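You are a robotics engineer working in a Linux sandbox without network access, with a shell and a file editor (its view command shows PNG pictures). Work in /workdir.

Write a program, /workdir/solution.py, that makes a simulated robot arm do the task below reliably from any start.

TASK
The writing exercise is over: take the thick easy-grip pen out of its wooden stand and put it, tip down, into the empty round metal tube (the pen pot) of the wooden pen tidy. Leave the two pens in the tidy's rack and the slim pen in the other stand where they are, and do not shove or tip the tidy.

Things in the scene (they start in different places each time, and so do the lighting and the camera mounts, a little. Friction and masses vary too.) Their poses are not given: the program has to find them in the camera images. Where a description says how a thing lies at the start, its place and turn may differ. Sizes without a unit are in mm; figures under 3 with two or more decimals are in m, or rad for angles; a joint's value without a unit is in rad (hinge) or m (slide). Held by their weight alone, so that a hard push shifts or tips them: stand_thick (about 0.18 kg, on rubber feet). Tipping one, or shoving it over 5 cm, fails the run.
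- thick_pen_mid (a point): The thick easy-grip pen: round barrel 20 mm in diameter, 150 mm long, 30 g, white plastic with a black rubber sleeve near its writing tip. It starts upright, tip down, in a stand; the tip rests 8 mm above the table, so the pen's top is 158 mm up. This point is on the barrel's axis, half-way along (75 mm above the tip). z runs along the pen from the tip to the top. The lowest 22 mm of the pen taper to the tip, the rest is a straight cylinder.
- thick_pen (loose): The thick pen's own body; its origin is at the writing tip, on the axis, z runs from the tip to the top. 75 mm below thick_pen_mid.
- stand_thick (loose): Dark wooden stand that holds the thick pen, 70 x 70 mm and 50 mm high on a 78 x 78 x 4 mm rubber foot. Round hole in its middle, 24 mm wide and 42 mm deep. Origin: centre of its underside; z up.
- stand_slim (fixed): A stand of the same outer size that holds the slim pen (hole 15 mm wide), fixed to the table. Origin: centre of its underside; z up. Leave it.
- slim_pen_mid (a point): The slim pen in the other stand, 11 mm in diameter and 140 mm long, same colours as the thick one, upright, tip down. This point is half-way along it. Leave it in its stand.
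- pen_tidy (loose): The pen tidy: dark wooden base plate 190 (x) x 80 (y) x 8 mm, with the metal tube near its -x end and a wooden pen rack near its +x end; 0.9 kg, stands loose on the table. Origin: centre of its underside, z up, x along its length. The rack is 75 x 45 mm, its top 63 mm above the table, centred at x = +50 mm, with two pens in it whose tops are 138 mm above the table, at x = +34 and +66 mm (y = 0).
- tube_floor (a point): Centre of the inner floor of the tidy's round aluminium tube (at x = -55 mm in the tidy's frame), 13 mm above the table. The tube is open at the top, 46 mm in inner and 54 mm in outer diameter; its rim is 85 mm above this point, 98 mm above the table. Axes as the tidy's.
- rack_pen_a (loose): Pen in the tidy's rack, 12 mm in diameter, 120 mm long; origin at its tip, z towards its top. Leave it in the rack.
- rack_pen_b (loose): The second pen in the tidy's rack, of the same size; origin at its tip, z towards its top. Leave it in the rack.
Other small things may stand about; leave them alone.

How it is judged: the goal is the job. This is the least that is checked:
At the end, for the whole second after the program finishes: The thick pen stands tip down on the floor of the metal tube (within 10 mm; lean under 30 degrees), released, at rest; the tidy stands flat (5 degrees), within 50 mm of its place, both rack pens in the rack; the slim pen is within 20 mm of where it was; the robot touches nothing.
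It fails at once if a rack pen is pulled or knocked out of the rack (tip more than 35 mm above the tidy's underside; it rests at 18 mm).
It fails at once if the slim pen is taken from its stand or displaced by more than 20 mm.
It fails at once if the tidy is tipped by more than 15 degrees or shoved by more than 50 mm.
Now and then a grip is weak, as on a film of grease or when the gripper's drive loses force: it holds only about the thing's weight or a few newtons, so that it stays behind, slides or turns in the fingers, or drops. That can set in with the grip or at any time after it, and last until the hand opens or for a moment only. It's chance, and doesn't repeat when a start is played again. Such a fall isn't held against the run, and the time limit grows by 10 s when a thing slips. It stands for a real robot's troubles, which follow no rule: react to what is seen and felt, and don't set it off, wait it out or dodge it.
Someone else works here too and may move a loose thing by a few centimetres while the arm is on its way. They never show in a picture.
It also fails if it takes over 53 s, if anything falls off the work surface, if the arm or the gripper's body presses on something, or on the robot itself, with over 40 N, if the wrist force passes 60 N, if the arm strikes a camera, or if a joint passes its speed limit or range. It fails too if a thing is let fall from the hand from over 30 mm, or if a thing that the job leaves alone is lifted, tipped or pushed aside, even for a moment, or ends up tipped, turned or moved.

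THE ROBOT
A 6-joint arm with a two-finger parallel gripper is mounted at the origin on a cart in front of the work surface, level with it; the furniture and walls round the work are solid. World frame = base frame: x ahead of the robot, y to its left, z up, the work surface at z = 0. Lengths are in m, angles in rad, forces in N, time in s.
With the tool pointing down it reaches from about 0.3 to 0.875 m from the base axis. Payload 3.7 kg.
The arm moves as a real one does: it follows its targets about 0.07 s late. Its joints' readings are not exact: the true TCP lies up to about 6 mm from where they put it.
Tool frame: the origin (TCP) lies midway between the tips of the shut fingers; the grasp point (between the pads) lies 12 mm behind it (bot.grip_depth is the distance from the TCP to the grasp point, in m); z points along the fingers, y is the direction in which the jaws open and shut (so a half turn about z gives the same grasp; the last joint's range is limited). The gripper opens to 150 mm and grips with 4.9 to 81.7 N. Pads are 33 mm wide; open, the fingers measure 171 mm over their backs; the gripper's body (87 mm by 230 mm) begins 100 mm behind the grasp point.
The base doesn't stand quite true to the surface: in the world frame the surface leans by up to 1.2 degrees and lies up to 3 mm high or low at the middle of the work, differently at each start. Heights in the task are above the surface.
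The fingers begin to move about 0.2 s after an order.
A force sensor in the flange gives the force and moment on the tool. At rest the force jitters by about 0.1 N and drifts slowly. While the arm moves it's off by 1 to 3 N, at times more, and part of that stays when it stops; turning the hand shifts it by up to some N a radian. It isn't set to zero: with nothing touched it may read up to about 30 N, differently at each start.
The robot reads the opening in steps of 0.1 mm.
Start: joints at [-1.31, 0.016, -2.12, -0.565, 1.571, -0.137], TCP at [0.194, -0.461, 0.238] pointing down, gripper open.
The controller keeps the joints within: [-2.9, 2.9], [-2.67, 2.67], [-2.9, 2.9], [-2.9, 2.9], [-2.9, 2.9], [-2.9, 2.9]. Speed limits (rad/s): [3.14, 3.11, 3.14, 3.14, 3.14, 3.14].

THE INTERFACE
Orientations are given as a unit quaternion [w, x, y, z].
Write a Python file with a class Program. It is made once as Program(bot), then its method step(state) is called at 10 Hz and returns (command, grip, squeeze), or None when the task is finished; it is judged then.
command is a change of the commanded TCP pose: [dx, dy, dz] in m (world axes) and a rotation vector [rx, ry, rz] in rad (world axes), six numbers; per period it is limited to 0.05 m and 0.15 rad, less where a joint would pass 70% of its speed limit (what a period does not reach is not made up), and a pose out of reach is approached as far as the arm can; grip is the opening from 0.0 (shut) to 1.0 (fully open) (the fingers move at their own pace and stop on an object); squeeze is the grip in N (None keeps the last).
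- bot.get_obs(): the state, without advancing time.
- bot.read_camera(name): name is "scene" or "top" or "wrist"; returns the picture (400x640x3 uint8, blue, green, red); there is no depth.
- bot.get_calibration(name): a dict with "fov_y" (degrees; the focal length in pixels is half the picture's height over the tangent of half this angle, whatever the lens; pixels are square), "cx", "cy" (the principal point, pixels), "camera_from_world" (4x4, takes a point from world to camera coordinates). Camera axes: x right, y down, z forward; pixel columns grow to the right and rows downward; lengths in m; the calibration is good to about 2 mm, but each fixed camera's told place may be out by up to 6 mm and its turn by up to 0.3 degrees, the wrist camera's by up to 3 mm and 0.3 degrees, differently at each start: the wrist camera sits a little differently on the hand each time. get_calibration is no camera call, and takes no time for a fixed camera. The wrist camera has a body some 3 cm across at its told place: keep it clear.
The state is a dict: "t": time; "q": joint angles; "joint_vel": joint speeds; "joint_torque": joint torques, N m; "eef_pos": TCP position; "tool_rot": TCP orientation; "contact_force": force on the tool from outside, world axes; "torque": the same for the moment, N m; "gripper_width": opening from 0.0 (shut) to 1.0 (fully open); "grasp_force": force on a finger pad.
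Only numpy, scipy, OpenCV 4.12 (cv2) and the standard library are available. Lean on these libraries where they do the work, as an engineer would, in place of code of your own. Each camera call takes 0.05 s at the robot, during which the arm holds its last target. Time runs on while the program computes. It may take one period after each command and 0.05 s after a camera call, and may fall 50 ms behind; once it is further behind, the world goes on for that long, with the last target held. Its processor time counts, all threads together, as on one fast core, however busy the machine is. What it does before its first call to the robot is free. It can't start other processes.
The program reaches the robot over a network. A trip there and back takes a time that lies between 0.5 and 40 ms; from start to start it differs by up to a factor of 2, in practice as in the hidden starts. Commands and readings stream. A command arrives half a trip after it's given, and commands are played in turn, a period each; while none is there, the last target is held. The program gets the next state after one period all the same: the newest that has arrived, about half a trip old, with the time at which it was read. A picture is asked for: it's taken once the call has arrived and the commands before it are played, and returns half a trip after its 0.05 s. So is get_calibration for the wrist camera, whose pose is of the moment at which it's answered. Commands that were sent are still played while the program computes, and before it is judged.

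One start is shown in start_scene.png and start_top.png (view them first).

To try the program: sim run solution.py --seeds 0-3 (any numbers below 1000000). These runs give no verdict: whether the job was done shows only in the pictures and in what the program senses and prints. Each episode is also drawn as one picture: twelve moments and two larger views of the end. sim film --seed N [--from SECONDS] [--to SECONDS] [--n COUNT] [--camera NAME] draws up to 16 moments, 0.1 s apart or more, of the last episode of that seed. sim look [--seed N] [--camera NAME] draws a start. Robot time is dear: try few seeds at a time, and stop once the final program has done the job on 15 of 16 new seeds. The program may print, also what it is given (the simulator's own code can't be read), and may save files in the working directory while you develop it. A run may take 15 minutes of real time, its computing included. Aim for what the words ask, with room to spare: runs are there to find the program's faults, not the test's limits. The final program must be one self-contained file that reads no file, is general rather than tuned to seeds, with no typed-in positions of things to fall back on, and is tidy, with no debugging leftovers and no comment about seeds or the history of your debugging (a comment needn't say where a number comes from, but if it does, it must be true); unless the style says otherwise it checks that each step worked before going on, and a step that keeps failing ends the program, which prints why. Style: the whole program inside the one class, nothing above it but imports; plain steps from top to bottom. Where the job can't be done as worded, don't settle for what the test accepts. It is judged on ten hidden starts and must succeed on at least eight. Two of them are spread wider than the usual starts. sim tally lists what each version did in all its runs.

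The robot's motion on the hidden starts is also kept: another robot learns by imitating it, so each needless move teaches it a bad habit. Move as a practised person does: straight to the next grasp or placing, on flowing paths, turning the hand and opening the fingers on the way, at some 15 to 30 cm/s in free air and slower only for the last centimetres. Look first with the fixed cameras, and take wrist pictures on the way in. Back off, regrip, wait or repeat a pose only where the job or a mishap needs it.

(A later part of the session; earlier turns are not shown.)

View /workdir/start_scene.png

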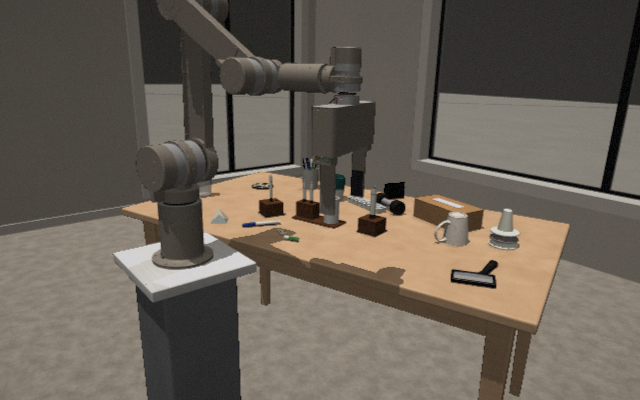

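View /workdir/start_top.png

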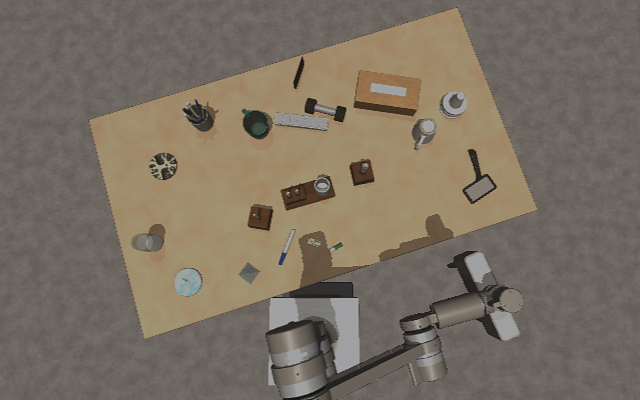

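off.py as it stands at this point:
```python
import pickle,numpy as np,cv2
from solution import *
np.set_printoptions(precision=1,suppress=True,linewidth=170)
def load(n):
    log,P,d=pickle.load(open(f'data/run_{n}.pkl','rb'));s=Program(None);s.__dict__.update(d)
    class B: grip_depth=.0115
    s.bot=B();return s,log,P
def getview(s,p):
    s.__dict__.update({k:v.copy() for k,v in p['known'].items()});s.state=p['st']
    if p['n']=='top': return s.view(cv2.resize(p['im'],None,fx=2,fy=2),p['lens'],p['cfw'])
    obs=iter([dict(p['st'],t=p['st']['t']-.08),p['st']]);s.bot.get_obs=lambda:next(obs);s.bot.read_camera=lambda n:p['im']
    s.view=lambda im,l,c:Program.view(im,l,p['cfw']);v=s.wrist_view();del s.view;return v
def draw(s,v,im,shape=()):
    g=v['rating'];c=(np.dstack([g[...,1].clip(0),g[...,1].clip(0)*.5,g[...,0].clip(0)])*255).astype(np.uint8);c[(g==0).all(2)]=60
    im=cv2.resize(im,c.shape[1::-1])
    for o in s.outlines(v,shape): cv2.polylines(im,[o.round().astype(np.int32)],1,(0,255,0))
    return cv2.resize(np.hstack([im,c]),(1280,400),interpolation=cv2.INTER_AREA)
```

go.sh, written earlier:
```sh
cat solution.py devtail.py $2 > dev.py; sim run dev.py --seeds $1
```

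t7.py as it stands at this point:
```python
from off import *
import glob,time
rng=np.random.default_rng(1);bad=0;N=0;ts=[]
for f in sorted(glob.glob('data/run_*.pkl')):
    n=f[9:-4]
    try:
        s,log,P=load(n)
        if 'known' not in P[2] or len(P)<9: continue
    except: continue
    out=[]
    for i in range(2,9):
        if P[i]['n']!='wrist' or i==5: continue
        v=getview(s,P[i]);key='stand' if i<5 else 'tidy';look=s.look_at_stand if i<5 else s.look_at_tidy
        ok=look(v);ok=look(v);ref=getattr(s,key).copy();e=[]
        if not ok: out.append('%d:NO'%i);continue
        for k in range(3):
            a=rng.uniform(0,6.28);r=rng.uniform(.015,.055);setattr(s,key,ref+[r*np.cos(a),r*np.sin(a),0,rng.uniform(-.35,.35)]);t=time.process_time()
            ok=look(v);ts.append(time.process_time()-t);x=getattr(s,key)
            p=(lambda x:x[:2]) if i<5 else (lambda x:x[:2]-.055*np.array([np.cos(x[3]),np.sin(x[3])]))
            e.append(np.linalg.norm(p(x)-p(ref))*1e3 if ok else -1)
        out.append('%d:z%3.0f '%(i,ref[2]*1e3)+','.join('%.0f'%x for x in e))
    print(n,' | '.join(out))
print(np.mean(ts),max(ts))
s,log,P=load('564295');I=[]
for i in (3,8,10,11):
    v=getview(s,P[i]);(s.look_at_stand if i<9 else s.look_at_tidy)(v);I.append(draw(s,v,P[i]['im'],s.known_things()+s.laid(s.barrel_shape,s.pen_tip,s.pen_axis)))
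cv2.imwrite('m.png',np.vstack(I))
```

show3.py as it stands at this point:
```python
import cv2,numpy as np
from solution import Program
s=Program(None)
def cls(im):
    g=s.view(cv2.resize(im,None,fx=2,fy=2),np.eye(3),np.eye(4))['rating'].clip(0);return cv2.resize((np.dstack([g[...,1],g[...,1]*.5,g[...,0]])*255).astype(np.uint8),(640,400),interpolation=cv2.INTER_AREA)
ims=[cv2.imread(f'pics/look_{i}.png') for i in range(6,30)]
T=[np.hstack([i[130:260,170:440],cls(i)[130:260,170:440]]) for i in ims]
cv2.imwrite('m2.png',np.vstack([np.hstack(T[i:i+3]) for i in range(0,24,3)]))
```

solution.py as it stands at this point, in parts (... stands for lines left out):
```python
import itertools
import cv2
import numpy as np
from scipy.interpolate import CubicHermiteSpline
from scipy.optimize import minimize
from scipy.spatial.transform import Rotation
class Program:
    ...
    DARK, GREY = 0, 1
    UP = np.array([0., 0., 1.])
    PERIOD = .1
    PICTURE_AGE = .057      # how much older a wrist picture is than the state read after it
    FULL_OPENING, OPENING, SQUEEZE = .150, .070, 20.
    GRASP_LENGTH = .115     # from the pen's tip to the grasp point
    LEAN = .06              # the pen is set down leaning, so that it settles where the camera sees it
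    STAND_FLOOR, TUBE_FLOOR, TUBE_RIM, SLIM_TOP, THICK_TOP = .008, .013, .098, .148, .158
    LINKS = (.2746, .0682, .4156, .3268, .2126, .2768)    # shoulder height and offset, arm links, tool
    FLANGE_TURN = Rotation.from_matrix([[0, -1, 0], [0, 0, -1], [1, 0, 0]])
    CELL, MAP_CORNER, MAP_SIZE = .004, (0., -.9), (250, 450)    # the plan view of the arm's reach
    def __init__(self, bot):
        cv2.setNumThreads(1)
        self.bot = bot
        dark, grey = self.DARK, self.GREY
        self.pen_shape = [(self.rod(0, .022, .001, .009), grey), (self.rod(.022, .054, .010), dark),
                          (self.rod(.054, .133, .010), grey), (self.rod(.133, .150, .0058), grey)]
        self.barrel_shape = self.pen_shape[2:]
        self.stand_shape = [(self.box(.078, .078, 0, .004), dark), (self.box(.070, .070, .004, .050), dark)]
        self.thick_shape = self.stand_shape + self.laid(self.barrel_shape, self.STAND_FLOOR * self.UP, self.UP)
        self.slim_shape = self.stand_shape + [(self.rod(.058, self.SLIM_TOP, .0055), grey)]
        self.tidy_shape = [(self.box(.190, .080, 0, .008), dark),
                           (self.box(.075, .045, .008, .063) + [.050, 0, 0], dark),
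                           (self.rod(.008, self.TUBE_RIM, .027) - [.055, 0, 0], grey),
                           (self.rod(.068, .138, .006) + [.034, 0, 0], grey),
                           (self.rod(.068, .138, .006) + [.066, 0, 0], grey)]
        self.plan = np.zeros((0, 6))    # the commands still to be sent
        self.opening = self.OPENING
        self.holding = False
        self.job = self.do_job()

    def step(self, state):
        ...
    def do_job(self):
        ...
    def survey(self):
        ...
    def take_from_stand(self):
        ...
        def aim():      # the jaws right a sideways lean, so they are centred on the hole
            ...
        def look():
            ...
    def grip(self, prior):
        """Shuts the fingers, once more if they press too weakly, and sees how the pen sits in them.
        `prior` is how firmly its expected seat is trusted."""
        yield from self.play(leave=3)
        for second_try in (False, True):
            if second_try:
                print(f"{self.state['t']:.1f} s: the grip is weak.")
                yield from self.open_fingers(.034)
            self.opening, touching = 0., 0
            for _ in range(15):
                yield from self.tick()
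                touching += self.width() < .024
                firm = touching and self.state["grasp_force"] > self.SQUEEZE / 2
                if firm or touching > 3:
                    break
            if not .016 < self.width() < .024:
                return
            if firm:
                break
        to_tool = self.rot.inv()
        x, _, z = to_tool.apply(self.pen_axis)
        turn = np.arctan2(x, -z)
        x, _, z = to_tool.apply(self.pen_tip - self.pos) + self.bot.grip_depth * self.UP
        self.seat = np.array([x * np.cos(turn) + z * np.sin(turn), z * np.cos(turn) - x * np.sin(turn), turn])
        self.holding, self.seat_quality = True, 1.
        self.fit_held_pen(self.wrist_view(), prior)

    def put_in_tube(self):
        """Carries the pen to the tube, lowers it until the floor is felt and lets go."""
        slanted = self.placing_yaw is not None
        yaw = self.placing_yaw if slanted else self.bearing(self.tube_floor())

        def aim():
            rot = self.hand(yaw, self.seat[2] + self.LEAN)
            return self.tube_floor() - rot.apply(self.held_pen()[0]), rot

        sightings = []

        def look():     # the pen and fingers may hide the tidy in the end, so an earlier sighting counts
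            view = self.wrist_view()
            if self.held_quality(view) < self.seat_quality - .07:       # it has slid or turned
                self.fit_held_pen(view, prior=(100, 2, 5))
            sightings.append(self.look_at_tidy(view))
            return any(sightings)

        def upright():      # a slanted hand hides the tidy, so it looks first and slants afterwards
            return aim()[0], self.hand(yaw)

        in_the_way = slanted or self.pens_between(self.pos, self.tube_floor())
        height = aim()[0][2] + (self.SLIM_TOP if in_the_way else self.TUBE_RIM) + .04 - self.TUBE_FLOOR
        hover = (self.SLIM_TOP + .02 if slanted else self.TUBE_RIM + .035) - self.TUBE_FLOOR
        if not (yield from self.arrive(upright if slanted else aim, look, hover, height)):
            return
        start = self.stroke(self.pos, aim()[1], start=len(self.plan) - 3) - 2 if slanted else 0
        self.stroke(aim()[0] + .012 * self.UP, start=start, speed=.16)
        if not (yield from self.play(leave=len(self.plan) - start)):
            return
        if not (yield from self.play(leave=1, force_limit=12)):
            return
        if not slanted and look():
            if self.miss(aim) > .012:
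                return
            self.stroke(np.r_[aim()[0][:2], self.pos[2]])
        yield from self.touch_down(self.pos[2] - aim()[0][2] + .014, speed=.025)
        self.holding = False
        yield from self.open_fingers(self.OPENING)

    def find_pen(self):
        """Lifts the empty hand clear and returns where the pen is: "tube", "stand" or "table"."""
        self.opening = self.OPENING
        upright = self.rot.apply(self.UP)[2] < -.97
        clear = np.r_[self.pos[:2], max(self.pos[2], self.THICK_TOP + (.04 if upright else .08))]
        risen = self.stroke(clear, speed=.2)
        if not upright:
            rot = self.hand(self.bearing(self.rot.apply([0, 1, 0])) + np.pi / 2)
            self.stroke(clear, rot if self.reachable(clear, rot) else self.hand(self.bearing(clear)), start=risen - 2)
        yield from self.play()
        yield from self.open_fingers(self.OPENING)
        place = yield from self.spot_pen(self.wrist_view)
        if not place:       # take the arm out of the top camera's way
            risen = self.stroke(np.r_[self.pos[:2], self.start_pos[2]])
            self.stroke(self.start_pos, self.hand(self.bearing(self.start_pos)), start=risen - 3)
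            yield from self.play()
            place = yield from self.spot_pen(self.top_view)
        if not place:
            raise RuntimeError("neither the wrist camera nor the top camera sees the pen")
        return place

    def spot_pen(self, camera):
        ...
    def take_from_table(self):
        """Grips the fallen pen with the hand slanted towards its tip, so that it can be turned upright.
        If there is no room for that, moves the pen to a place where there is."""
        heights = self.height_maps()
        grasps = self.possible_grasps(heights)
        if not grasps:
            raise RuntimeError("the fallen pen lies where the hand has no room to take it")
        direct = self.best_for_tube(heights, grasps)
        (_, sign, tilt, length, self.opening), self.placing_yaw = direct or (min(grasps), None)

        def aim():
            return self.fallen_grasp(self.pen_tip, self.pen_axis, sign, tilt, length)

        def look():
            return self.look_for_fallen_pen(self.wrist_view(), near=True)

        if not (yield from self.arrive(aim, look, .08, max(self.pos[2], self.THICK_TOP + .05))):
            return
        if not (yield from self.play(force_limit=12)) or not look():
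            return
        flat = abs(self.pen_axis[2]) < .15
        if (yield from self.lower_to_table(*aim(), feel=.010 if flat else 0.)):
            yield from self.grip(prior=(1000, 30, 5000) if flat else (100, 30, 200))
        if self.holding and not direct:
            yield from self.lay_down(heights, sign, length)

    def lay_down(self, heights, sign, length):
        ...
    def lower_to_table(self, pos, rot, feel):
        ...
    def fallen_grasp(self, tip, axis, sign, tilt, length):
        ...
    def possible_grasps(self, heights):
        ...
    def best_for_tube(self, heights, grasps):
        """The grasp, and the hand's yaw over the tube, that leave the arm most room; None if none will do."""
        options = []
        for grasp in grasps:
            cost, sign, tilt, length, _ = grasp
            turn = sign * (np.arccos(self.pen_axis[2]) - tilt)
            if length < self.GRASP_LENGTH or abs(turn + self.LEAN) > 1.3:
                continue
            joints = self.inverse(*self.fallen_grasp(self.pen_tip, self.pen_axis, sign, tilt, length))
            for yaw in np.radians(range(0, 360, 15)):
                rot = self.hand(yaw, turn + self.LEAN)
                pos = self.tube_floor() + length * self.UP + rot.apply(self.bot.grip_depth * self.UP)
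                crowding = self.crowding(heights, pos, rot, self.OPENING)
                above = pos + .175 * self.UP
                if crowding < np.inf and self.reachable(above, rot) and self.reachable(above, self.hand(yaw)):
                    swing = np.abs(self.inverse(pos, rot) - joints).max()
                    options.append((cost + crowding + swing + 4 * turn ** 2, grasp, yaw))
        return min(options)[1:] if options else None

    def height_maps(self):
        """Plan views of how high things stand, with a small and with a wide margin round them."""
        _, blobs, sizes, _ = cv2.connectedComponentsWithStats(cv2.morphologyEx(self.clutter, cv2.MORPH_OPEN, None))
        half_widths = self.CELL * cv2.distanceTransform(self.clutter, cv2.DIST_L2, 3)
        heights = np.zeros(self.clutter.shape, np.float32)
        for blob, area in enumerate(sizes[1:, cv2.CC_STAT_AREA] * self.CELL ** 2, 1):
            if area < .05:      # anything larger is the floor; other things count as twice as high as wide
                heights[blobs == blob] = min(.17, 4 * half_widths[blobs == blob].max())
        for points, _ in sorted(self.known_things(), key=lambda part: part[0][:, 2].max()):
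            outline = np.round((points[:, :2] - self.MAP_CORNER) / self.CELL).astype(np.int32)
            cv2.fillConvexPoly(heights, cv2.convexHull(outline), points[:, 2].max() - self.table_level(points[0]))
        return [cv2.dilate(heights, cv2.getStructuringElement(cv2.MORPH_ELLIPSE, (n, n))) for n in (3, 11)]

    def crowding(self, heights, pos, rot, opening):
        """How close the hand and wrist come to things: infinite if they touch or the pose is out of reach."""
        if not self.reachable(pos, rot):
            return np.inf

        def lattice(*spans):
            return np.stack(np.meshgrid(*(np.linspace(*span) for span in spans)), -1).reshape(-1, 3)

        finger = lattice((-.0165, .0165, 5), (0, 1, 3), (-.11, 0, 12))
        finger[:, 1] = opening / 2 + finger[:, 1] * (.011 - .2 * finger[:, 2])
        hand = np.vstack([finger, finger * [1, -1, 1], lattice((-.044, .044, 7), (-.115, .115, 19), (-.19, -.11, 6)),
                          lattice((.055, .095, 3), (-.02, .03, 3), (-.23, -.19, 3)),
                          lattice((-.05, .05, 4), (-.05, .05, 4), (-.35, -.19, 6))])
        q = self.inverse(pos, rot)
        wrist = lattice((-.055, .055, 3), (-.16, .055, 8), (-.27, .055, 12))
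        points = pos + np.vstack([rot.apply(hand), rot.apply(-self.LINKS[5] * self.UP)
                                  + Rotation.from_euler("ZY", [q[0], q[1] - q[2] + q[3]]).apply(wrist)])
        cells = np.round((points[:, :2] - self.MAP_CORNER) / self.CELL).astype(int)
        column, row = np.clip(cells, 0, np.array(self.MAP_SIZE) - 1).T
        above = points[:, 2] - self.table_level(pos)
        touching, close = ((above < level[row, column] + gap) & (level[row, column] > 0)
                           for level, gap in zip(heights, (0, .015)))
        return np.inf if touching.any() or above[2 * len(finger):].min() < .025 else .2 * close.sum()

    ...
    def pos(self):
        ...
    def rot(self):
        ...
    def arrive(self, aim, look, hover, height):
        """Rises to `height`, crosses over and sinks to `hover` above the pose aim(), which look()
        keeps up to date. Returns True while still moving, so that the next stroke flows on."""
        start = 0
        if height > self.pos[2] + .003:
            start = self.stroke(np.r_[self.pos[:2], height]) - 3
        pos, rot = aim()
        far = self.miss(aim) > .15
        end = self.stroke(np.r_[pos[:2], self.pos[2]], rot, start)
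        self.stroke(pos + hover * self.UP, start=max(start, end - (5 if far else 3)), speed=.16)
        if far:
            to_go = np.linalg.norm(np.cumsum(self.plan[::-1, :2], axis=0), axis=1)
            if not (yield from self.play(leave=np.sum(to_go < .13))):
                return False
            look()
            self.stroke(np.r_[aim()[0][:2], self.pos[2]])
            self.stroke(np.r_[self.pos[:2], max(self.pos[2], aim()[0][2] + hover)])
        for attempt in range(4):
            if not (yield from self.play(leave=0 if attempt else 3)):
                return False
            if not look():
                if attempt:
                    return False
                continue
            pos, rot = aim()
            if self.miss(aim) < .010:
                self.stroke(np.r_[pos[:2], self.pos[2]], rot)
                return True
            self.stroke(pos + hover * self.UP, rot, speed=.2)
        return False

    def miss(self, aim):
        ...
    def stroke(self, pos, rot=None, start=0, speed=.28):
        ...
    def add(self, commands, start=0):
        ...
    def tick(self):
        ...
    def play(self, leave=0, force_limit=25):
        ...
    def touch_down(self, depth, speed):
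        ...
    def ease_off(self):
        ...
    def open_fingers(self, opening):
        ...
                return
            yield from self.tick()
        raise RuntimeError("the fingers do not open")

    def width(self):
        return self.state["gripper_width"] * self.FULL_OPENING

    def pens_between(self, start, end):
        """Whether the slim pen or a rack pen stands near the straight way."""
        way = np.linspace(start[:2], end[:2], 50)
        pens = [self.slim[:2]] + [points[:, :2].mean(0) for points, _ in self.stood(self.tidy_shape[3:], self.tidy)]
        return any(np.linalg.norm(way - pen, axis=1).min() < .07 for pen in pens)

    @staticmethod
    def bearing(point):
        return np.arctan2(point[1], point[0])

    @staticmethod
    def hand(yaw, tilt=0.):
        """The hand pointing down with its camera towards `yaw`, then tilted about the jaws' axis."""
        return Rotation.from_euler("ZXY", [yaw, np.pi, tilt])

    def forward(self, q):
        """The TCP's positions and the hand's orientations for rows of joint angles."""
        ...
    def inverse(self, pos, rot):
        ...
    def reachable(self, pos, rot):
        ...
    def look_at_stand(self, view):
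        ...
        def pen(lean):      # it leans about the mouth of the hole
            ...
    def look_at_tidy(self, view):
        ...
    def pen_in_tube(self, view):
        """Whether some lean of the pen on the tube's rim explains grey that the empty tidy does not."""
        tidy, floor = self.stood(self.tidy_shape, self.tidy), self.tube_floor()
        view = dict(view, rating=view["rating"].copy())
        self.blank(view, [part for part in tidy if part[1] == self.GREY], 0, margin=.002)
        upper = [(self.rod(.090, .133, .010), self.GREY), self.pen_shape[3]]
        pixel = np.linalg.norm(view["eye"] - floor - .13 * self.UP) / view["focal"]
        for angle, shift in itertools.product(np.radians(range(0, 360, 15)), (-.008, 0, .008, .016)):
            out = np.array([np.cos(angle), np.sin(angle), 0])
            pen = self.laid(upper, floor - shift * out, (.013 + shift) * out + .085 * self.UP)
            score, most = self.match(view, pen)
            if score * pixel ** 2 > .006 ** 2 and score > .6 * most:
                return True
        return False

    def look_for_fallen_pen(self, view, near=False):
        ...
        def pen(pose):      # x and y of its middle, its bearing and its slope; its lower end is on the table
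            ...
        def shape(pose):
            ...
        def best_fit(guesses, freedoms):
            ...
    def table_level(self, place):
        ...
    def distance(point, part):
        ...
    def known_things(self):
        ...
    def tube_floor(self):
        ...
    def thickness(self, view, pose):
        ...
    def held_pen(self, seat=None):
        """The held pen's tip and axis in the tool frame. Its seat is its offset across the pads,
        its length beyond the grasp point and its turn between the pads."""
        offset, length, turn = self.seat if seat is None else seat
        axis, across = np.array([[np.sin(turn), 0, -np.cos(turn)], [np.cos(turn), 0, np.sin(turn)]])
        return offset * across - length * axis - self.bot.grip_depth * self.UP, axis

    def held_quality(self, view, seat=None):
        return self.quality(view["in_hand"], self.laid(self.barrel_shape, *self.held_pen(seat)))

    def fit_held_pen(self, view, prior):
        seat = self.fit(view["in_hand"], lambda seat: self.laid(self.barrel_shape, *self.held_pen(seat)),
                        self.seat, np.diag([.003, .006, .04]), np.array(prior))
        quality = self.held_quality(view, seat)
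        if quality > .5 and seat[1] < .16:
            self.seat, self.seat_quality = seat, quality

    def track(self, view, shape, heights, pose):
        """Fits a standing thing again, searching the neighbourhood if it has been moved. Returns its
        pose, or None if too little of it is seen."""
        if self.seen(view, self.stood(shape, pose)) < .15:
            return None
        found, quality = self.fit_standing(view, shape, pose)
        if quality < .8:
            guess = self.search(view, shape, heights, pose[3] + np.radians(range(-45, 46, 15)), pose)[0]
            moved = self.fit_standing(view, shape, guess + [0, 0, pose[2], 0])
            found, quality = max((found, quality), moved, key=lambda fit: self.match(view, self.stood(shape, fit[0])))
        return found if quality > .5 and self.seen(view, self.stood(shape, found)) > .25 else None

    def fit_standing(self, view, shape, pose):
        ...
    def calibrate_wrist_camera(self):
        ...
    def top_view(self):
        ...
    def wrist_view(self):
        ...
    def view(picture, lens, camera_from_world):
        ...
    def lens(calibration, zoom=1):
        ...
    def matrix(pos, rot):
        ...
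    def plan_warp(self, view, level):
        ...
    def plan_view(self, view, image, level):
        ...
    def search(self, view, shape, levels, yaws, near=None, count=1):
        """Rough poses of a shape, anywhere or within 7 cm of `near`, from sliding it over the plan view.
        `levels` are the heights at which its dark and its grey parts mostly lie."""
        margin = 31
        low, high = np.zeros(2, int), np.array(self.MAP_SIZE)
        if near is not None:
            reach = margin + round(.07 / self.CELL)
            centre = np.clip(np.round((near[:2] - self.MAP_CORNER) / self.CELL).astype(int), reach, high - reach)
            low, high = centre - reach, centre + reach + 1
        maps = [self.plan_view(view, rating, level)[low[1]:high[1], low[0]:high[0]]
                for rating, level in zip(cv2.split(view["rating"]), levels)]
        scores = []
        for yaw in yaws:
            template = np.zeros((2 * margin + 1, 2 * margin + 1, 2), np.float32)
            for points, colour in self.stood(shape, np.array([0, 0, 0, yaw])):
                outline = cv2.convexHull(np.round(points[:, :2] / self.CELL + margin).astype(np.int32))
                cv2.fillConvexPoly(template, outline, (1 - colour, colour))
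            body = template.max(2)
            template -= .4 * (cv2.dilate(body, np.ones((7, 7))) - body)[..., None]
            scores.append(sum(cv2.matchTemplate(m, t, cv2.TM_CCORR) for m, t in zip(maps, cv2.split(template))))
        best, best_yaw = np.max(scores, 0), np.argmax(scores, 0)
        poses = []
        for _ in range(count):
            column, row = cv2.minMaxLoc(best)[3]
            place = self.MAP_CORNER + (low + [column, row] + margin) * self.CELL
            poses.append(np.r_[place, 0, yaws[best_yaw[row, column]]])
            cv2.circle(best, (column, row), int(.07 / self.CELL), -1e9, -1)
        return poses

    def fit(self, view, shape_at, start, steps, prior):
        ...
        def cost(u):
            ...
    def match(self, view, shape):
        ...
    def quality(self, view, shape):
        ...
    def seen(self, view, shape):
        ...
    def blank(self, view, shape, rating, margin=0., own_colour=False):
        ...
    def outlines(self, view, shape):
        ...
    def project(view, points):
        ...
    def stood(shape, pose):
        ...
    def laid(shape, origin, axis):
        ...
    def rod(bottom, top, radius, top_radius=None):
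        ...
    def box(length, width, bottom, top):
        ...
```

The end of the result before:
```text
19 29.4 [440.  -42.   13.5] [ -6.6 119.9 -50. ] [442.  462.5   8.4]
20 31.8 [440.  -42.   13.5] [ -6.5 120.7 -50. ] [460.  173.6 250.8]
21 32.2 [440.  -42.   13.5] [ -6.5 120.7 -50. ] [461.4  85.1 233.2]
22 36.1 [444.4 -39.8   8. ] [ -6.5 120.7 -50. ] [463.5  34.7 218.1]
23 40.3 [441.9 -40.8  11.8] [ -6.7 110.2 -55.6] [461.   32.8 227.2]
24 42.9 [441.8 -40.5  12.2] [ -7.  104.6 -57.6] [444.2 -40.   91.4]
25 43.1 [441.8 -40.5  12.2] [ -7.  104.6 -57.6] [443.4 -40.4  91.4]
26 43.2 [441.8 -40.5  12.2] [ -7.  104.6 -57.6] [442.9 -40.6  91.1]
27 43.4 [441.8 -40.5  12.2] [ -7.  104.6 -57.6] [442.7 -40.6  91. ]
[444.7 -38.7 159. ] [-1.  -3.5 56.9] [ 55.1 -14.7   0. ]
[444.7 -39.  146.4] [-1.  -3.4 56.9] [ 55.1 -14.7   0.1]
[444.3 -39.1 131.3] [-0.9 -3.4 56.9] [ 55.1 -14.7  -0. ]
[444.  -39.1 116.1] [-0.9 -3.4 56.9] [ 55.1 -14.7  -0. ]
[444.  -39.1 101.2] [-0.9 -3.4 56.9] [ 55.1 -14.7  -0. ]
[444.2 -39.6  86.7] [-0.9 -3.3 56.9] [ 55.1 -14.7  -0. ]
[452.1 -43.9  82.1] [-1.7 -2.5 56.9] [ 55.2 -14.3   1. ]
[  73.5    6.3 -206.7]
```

```bash
cd /workdir; python3 -c "
from off import *
s,log,P=load('504225');I=[]
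v=getview(s,P[26]);s.tidy=P[22]['known']['tidy'].copy();I.append(draw(s,v,P[26]['im'],s.known_things()))
for i in (21,22,23,26):
  v=getview(s,P[i]);x=s.tidy
  for k in range(3): x,q=s.fit_standing(v,s.tidy_shape,x)
  s.tidy=x;print(i,s.tube_floor()*1e3,q)
I.append(draw(s,v,P[26]['im'],s.known_things()))
full=s.pen_shape[:2]+[(s.rod(.054,.142,.01),1),(s.rod(.142,.15,.0058),1)]
for i in (19,20,21,22):
  v=getview(s,P[i]);x=s.seat
  for k in range(3): x=s.fit(v['in_hand'],lambda x:s.laid(full,*s.held_pen(x)),x,np.diag([.003,.006,.04]),0)
  print(i,x*[1e3,1e3,57.3],s.held_pen(x)[0]*1e3,s.held_pen()[0]*1e3)
cv2.imwrite('m.png',np.vstack(I))
"
```

View /workdir/m.png

```text
21 [444.1 -39.4   6.6] 0.9241255645472147
22 [441.9 -40.8  11.8] 0.9180485395054793
23 [441.7 -40.4  12.3] 0.9226470983105779
26 [445.  -34.7  16.8] 0.9101501345681192
19 [ -7.4 121.4 -49.5] [87.5 -0.  73. ] [87.6 -0.  70.6]
20 [ -7.4 121.9 -48.8] [86.9 -0.  74.3] [88.3 -0.  71.1]
21 [ -7.5 121.9 -48.8] [86.9 -0.  74.4] [88.3 -0.  71.1]
22 [ -7.5 116.  -46.7] [79.2 -0.  73.5] [88.3 -0.  71.1]
```

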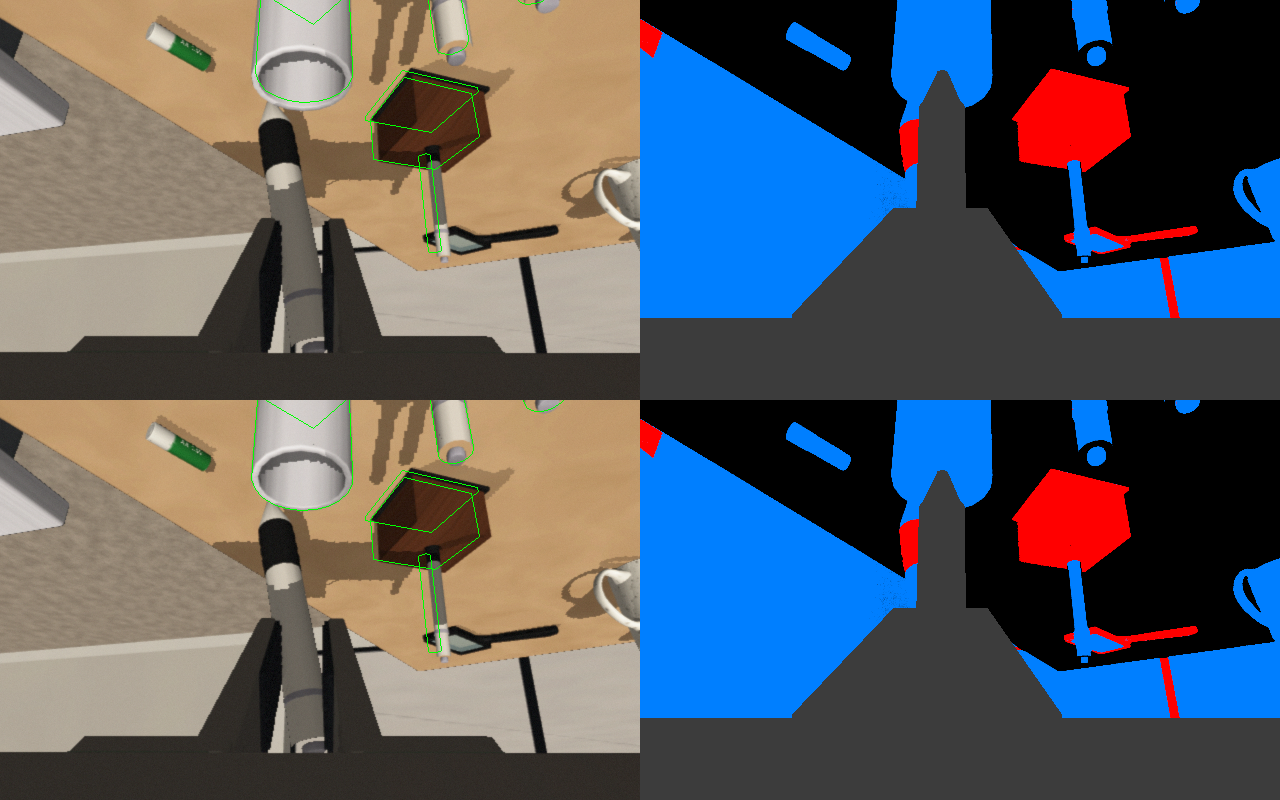

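```bash
cd /workdir; python3 - <<'E'
s=open('solution.py').read()
def rep(a,b):
    global s
    assert s.count(a)==1,a
    s=s.replace(a,b)
def between(a,b,new):
    global s
    i=s.index(a);j=s.index(b,i);s=s[:i]+new+s[j:]
rep('''(self.rod(.054, .133, .010), grey), (self.rod(.133, .150, .0058), grey)]
        self.barrel_shape = self.pen_shape[2:]
''','''(self.rod(.054, .142, .010), grey), (self.rod(.142, .150, .0058), grey)]
        self.barrel_shape = [(self.rod(.054, .133, .010), grey), (self.rod(.133, .150, .0058), grey)]   # from above
''')
rep("self.GREY), self.pen_shape[3]]","self.GREY), self.barrel_shape[1]]")
rep("self.seat[2] + self.LEAN)","self.seat[2] + (0 if slanted else self.LEAN))")
rep("rot = self.hand(yaw, turn + self.LEAN)\n","rot = self.hand(yaw, turn)\n")
rep("abs(turn + self.LEAN) > 1.3","abs(turn) > 1.25")
between('''        start = self.stroke(self.pos, aim()[1], start=len''','''        if not (yield from self.play(leave=1, force_limit=12)):
            return
        if not slanted and look''','''        if slanted and not (yield from self.feel_past_rim(*aim())):
            return
        self.stroke(np.r_[self.pos[:2], aim()[0][2] + (.018 if slanted else .012)], speed=.16)
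''')
rep('''    def find_pen(self):''','''    def feel_past_rim(self, pos, rot):
        """Slants the hand, which costs accuracy, and eases the pen's taper into the tube's mouth,
        a little to one side if it catches. `pos` is the hand's place with the tip on the floor."""
        slanting = self.stroke(self.pos, rot, start=max(0, len(self.plan) - 3))
        side = rot.apply([0, .008, 0])
        ahead = np.cross(side, self.UP) * np.sign(np.cross(side, self.UP) @ rot.apply(self.UP))
        for shift in (0 * side, -ahead, ahead, side, -side):
            above = pos + shift + (self.TUBE_RIM - self.TUBE_FLOOR + .012) * self.UP
            self.stroke(above, start=max(0, slanting - 2), speed=.12)
            slanting = 0
            if not (yield from self.play()):
                return False
            if not (yield from self.touch_down(.042, speed=.03)):
                return True
        return False

    def find_pen(self):''')
rep('''        far = self.miss(aim) > .15
''','''        distance = self.miss(aim)
''')
rep("(5 if far else 3)","(5 if distance > .15 else 3)")
rep('''        if far:
''','''        if distance > .08:
''')
rep("leave=np.sum(to_go < .13))","leave=np.sum(to_go < min(.13, distance - .01)))")
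rep("found)) > .25 else","found)) > .2 else")
between('''    def held_quality''','''        quality = self.held_quality''','''    def held_shape(self, seat):
        """What the wrist camera sees of the held pen: only its barrel, unless it lies across the fingers."""
        return self.laid(self.pen_shape if self.seat[2] < -.5 else self.barrel_shape, *self.held_pen(seat))

    def held_quality(self, view, seat=None):
        return self.quality(view["in_hand"], self.held_shape(seat))

    def fit_held_pen(self, view, prior):
        seat = self.fit(view["in_hand"], self.held_shape, self.seat, np.diag([.003, .006, .04]), np.array(prior))
''')
rep("only its barrel, unless it lies across the fingers.","only its barrel, unless its tip is on the camera's side.")
rep("prior=(1000, 30, 5000) if flat else (100, 30, 200)","prior=(1000, 30, 5000) if flat and sign > 0 else (100, 30, 200)")
open('solution.py','w').write(s)
E
python3 -c "
from off import *
for n in '608259 600346 489323 591239 641105 483178 558032 639109 511024'.split():
  s,log,P=load(n);W=[p for p in P if p['n']=='wrist'][-4:];c=[]
  if n in('639109',):continue
  for p in W:
    v=getview(s,p);m=np.zeros((400,640),np.uint8);u=s.project(v,(s.tube_floor()+[0,0,.13])[None])[0];cv2.circle(m,tuple(u.astype(int)),70,1,-1)
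    g=(v['rating'][...,1]>0)&(m>0);y,x=np.nonzero(g);c.append(np.array([x.mean(),y.mean()])-u)
  print(n,np.round(np.array(c)-c[0],1).tolist())
"; sh go.sh 23-24 drop.py | grep -v thickness
```

```text
608259 [[0.0, 0.0], [-0.0, -0.3], [-0.1, -0.3], [-0.0, -0.3]]
600346 [[0.0, 0.0], [-0.4, 0.0], [-0.6, 0.1], [-0.5, 0.1]]
489323 [[0.0, 0.0], [0.1, -0.2], [0.0, -0.1], [0.0, -0.2]]
591239 [[0.0, 0.0], [-0.0, -0.0], [-0.0, -0.1], [-0.0, -0.0]]
641105 [[0.0, 0.0], [-0.0, -0.1], [-0.0, -0.2], [0.0, -0.1]]
483178 [[0.0, 0.0], [0.0, -0.1], [-0.0, -0.1], [-0.1, -0.1]]
558032 [[0.0, 0.0], [-0.1, -0.1], [0.0, -0.0], [0.0, -0.0]]
511024 [[0.0, 0.0], [0.0, 0.1], [-0.0, 0.2], [-0.1, 0.2]]
seed 23: ran (40.78 s, 1.39 s of it while the program computed)
  peaks (forces smoothed over 0.04 s; joint_speed as a share of its limit): {'wrist_N': 24.85, 'joint_speed': 0.46}
  printed:
    3.1 stand [-1.4 -4.8 -0.6] z -1.9 q 0.98 seen 0.83
    3.7 stand [ 0.1  0.7 -0. ] z -1.9 q 0.97 seen 0.85
    4.3 stand [0.2 1.7 2.1] z 0.2 q 0.97 seen 0.80
        seat [ -0.  112.9   0.7] -> [ -0.5 115.5  -0.6] w 19.5 f 19.9
    drop tick 15
    7.0 tidy  [-2.1 -2.2  2.6] z 0.7 q 0.94 seen 0.95
    7.2 s: the pen has slipped out.
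    7.9 tidy  [-0.7 -1.  -5.8] z -5.0 q 0.76 seen 0.88
    7.9 stand [-1.  -0.9 -3.1] z -2.9 q 0.99 seen 0.85
    7.9 stand [-6.5 -5.7  2.7] z -1.8 q 0.96 seen 0.91
    7.9 fallen True [466.9 -14.5  27.9] [-50.9  13.8] q 0.98 seen 1.01
    8.4 fallen True [466.9 -14.3  28.6] [-51.1  14.1] q 0.98 seen 1.01
    8.4 s: the pen is seen on the table.
    grasp 2 [-2.7  1.   0.  40.  50. ] None
    10.9 fallen True [466.9 -11.2  16.9] [-51.7   8.4] q 0.99 seen 1.01
    11.4 fallen True [466.8 -11.5  20.5] [-51.9  10.1] q 0.99 seen 1.00
    touch True [-1.2 -0.5 -0.9 -1.1 -1.3 -0.6 -0.6 -0.2 12.2 21.9 -0.6] tip-floor [418.2  50.2   0.4]
    touch True [-2.4 10.6 11.9 -1.6] tip-floor [-101.5  387.4   11. ]
    19.9 tidy  not seen 0.00
    19.9 stand not seen 0.00
    19.9 stand not seen 0.00
    19.9 fallen True [445.5 285.8   6.3] [-27.   0.] q 0.97 seen 1.01
    20.3 fallen True [445.1 286.2   6.3] [-26.9   0. ] q 0.96 seen 1.01
    20.3 s: the pen is seen on the table.
    grasp 32 [ -4.4   1.   40.  120.   50. ] 285
    22.1 fallen True [442.9 287.6   6.3] [-26.6   0. ] q 0.91 seen 1.01
    22.6 fallen True [443.8 287.2   6.3] [-26.7   0. ] q 0.89 seen 1.00
    touch True [-1.5 -1.5 -1.  -1.2 -1.  -0.9 -1.3 -1.6 -1.5 -1.5 -0.9 -0.8 -0.8 -0.3  9.3 15.7  9.4] tip-floor [437.4 290.5   6.4]
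        seat [  9.9 120.2  50. ] -> [  9.9 122.4  50. ] w 19.5 f 19.8
    28.0 tidy  not seen 0.02
    28.4 tidy  [-1.   3.9  8.9] z 3.8 q 0.90 seen 0.97
    touch False [-0.2  0.1  0.6  0.3  0.5 -0.   0.  -0.1 -0.3  0.2 -0.2 -0.1 -0.9 -0.1  0.3] tip-floor [ 0.  -0.1 58.1]
    touch True [-0.4 -0.6  0.4 -0.1  0.4 -0.3  0.1 -0.7  0.1  4.9 11.8  3.2] tip-floor [ 0.3 -0.8 -1.6]
    36.0 tidy  [-0.3 -1.5  1.1] z 4.9 q 0.91 seen 0.77
    36.0 stand not seen 0.00
    36.0 stand not seen 0.05
    36.0 fallen False [443.8 287.2   6.3] [-26.7   0. ] q 0.00 seen 0.00
    38.5 tidy  [ 4.5  1.  -2. ] z 3.0 q 0.83 seen 0.97
    38.5 stand [ 4.6  2.3 -2.1] z -5.0 q 0.90 seen 0.97
    38.5 stand [ 6.5  6.7 -3.7] z -5.5 q 0.84 seen 0.99
    38.5 fallen False [443.8 287.2   6.3] [-26.7   0. ] q -0.98 seen 1.09
    Stopped at 38.5 s: neither the wrist camera nor the top camera sees the pen.
    log 511214 cpu [0.71, 0.13, 0.15, 0.13, 0.27, 0.84, 0.63, 0.47, 0.6, 0.44, 0.3, 0.37, 0.14, 0.11, 0.17, 0.49, 0.7]
seed 24: ran (37.96 s, 0.91 s of it while the program computed)
  peaks (forces smoothed over 0.04 s; joint_speed as a share of its limit): {'wrist_N': 30.4, 'joint_speed': 0.33}
  printed:
    3.0 stand [  9.4 -13.9  -1.4] z -2.1 q 0.99 seen 0.85
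    3.7 stand [-0.4  0.1  4.1] z 2.0 q 0.99 seen 0.85
    4.2 stand [0.3 1.6 0.6] z 2.6 q 0.99 seen 0.84
        seat [  0.  114.4  -1. ] -> [ -0.2 116.3  -1.4] w 19.5 f 20.0
    drop tick 7
    6.3 s: the pen has slipped out.
    7.0 tidy  [  8.5 -11.5   0.8] z -0.6 q 0.95 seen 0.39
    7.0 stand [-0.5 -0.9 -1.5] z 1.1 q 0.99 seen 1.00
    7.0 stand not seen 0.00
    7.0 fallen True [550.4  38.   10.3] [-103.5    0. ] q 0.93 seen 1.01
    7.3 fallen True [550.5  38.1  10.3] [-103.6    0. ] q 0.93 seen 1.01
    7.3 s: the pen is seen on the table.
    grasp 21 [-3.9 -1.   0.  40.  50. ] None
    9.7 fallen True [547.5  38.6  10.2] [-103.1    0. ] q 0.96 seen 0.89
    10.2 fallen True [547.6  38.4  10.2] [-103.1    0. ] q 0.97 seen 0.78
    touch True [ 2.3  3.   3.3  3.7  3.2  2.7  2.8  3.7  3.1  3.2  3.   3.2 23.4 22.1  4.2] tip-floor [565.8 115.7   2.7]
    touch True [ 1.6  2.9  3.2  3.   2.6  2.3  2.9  3.4  5.6 15.1 12.4  5.3] tip-floor [-189.4  420.6    1.1]
    19.7 tidy  not seen 0.00
    19.7 stand not seen 0.00
    19.7 stand not seen 0.00
    19.7 fallen True [422.1 272.9  10.5] [-60.   0.] q 0.97 seen 1.01
    20.1 fallen True [422.5 273.   10.5] [-60.   0.] q 0.98 seen 1.02
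    20.1 s: the pen is seen on the table.
    grasp 34 [ -4.4  -1.   40.  120.   50. ] 60
    22.1 fallen True [416.7 278.3  10.5] [-59.7   0. ] q 0.97 seen 0.85
    22.6 fallen True [417.1 278.5  10.5] [-59.7   0. ] q 0.97 seen 0.84
    touch True [ 0.6  1.3  1.6  1.4  1.1  1.   0.8  1.   1.3  1.3  1.5  1.1  1.6 14.1 19.7  4.8] tip-floor [413.5 284.5  12.4]
    27.9 tidy  not seen 0.02
    28.3 tidy  [-3.2  3.1 -2.1] z -2.7 q 0.95 seen 0.21
    touch False [3.2 3.6 3.6 3.5 3.6 3.5 3.4 3.1 3.2 3.  3.  3.1 3.5 3.4 3.6] tip-floor [ 0.2 -0.5 58. ]
    touch True [ 2.6  3.1  3.3  3.9  3.4  3.5  3.4  3.1  3.6 21.4 18.4  8.4] tip-floor [ 2.2 -1.5  0.1]
    35.9 tidy  [ 0.5 -1.1  1.7] z -1.0 q 0.94 seen 0.69
    35.9 s: the pen is seen in the tube.
    log 583340 cpu [0.73, 0.14, 0.14, 0.58, 0.32, 0.15, 0.12, 0.33, 0.45, 0.44, 0.17, 0.12, 0.15, 0.12]
seed 23 drawn, picture: /workdir/pics/film_43_23.png
seed 24 drawn, picture: /workdir/pics/film_43_24.png
2 run
```

View /workdir/pics/film_43_23.png

```bash
cd /workdir; python3 -c "
from off import *
s,log,P=load('511214');I=[]
for i in (-7,-6):
  v=getview(s,P[i]);s.look_at_tidy(v);I.append(draw(s,v,P[i]['im'],s.known_things()))
cv2.imwrite('m.png',np.vstack(I))"
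```

View /workdir/m.png

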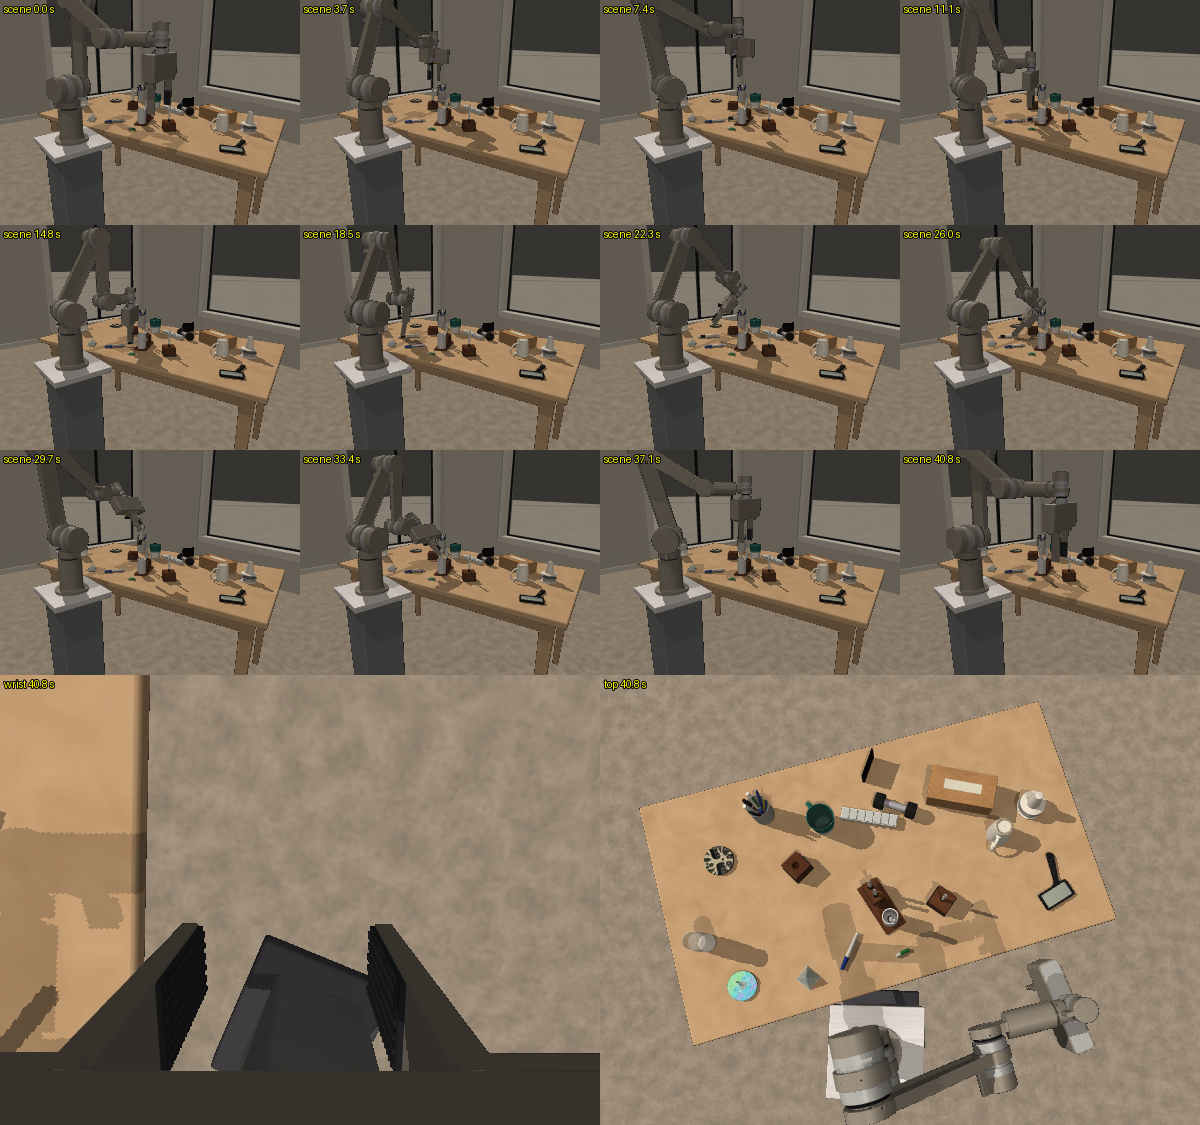

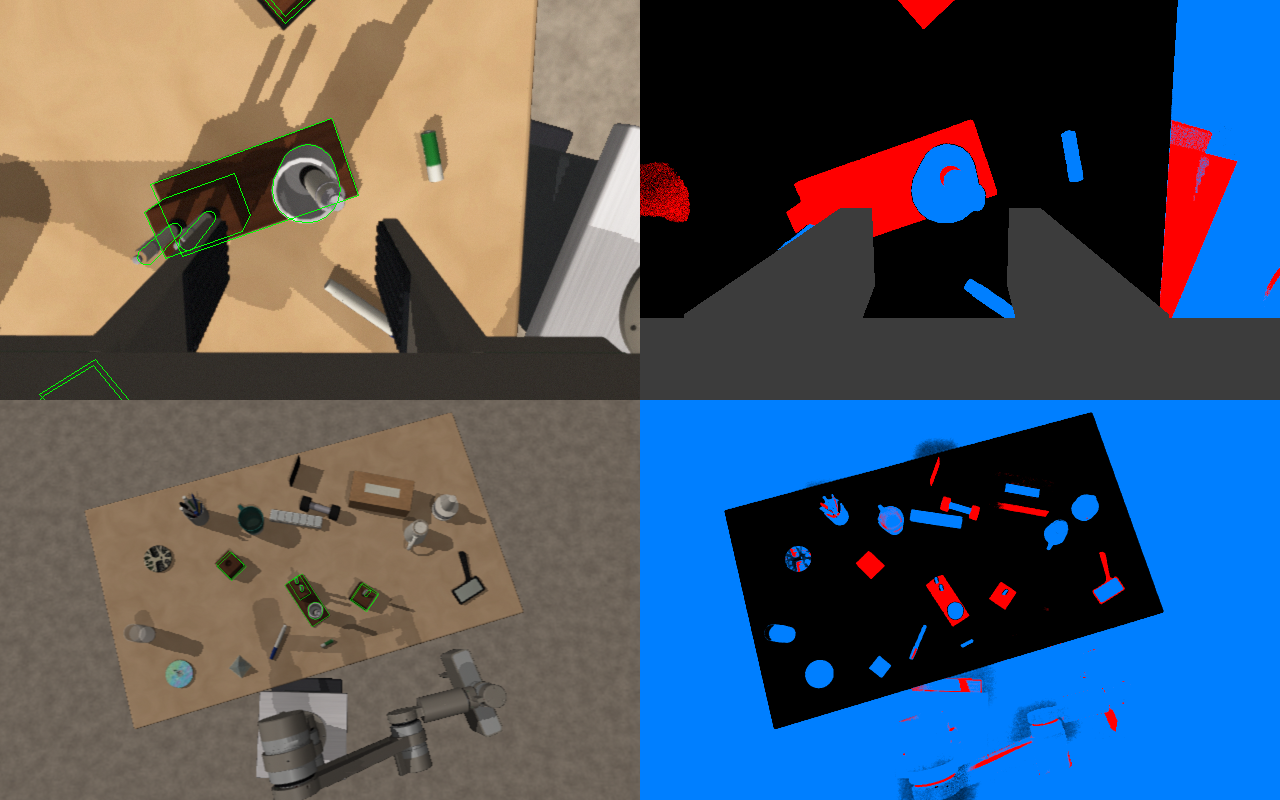

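```bash
cd /workdir; python3 - <<'E'
s=open('solution.py').read()
def rep(a,b):
    global s
    assert s.count(a)==1,a
    s=s.replace(a,b)
def between(a,b,new):
    global s
    i=s.index(a);j=s.index(b,i);s=s[:i]+new+s[j:]
rep('''        in_the_way = slanted or self.pens_between(self.pos, self.tube_floor())
        height = aim()[0][2] + (self.SLIM_TOP if in_the_way else self.TUBE_RIM) + .04 - self.TUBE_FLOOR
''','''        tallest = max(self.tallest_between(self.pos, self.tube_floor()), self.SLIM_TOP if slanted else 0)
        height = aim()[0][2] + tallest + .04 - self.TUBE_FLOOR
''')
between('''    def pens_between''','''    @staticmethod
    def bearing''','''    def tallest_between(self, start, end):
        """The height of the tallest thing within 5 cm of the straight way."""
        heights = self.height_maps()[0]
        way = np.zeros(heights.shape, np.uint8)
        cv2.line(way, *self.cells(np.array([start, end])).tolist(), 1, round(.1 / self.CELL))
        return float(heights[way > 0].max())

    def cells(self, points):
        """The plan view's columns and rows under some points."""
        return np.round((points[..., :2] - self.MAP_CORNER) / self.CELL).astype(np.int32)

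''')
rep('''            outline = np.round((points[:, :2] - self.MAP_CORNER) / self.CELL).astype(np.int32)
            cv2.fillConvexPoly(heights, cv2.convexHull(outline), points''','''            cv2.fillConvexPoly(heights, cv2.convexHull(self.cells(points)), points''')
rep('''        cells = np.round((points[:, :2] - self.MAP_CORNER) / self.CELL).astype(int)
        column, row = np.clip(cells, 0,''','''        column, row = np.clip(self.cells(points), 0,''')
rep("np.clip(np.round((near[:2] - self.MAP_CORNER) / self.CELL).astype(int), reach","np.clip(self.cells(near), reach")
rep('''        yield from self.touch_down(self.pos[2] - aim()[0][2] + .014, speed=.025)
        self.holding = False
''','''        # A weak grip cannot feel the floor, so the pen is also let go once its tip must be there.
        yield from self.touch_down(self.pos[2] - aim()[0][2] + .014, speed=.025)
        self.set_down, self.holding = self.holding, False
''')
rep('''        self.holding = False
        self.job''','''        self.holding = self.set_down = False
        self.job''')
rep('''        self.holding, self.seat_quality = True, 1.
''','''        self.holding, self.set_down, self.seat_quality = True, False, 1.
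''')
between('''        """Whether some lean of the pen on the tube''','''        for angle, shift in''','''        """Whether the pen, at some lean, explains grey beside the tube that the empty tidy does not.
        If it has just been set down there, a glimpse of its black sleeve in the tube's mouth will do."""
        floor = self.tube_floor()
        pixel = np.linalg.norm(view["eye"] - floor - .13 * self.UP) / view["focal"]
        mouth = [(self.rod(0, 0, .021) + floor + (self.TUBE_RIM - self.TUBE_FLOOR) * self.UP, self.DARK)]
        if self.set_down and sum(self.match(view, mouth)) / 2 * pixel ** 2 > .005 ** 2:
            return True
        view = dict(view, rating=view["rating"].copy())
        self.blank(view, self.stood(self.tidy_shape[2:], self.tidy), 0, margin=.002)
        upper = [(self.rod(.090, .133, .010), self.GREY), self.barrel_shape[1]]
''')
open('solution.py','w').write(s)
E
cat > t8.py <<'E'
from off import *
import glob
s,log,P=load('511214');s.set_down=True;v=getview(s,P[-7]);print(s.look_at_tidy(v),s.pen_in_tube(v),s.tallest_between(s.stand,s.tube_floor()))
s.set_down=False;fp=0;n=0
for f in sorted(glob.glob('data/run_*.pkl')):
    s,log,P=load(f[9:-4])
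    if 'known' not in P[2] or len(P)<9: continue
    for i in (1,6):
        s.tidy=P[2]['known']['tidy']
        v=getview(s,P[i])
        if s.look_at_tidy(v): n+=1;fp+=s.pen_in_tube(v); 
print('empty tube seen as full',fp,n)
d=pickle.load(open('data/s_88521433.pkl','rb'))['top'][1]
for i in list(range(1,5))+list(range(6,30)):
    s=Program(None);im=cv2.imread(f'pics/look_{i}.png')
    class B: get_calibration=lambda s,n:d;read_camera=lambda s,n:im
    s.bot=B();q=[];f=s.fit_standing;s.fit_standing=lambda *a:(lambda r:(q.append(r[1]),r)[1])(f(*a));t=[];g=s.thickness;s.thickness=lambda *a:(lambda r:(t.append(r),r)[1])(g(*a))
    s.survey();print(i,np.round(q,2).tolist(),np.round(sorted(t)),s.stand[:2]*1e3,s.tube_floor()[:2]*1e3,round(s.tallest_between(s.stand,s.tube_floor()),3))
E
python3 t8.py
```

```text
Traceback (most recent call last):
  File "/workdir/t8.py", line 3, in <module>
    s,log,P=load('511214');s.set_down=True;v=getview(s,P[-7]);print(s.look_at_tidy(v),s.pen_in_tube(v),s.tallest_between(s.stand,s.tube_floor()))
                                                                                                       ~~~~~~~~~~~~~~~~~^^^^^^^^^^^^^^^^^^^^^^^^
  File "/workdir/solution.py", line 528, in tallest_between
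    cv2.line(way, *self.cells(np.array([start, end])).tolist(), 1, round(.1 / self.CELL))
                              ~~~~~~~~^^^^^^^^^^^^^^
ValueError: setting an array element with a sequence. The requested array has an inhomogeneous shape after 1 dimensions. The detected shape was (2,) + inhomogeneous part.
```

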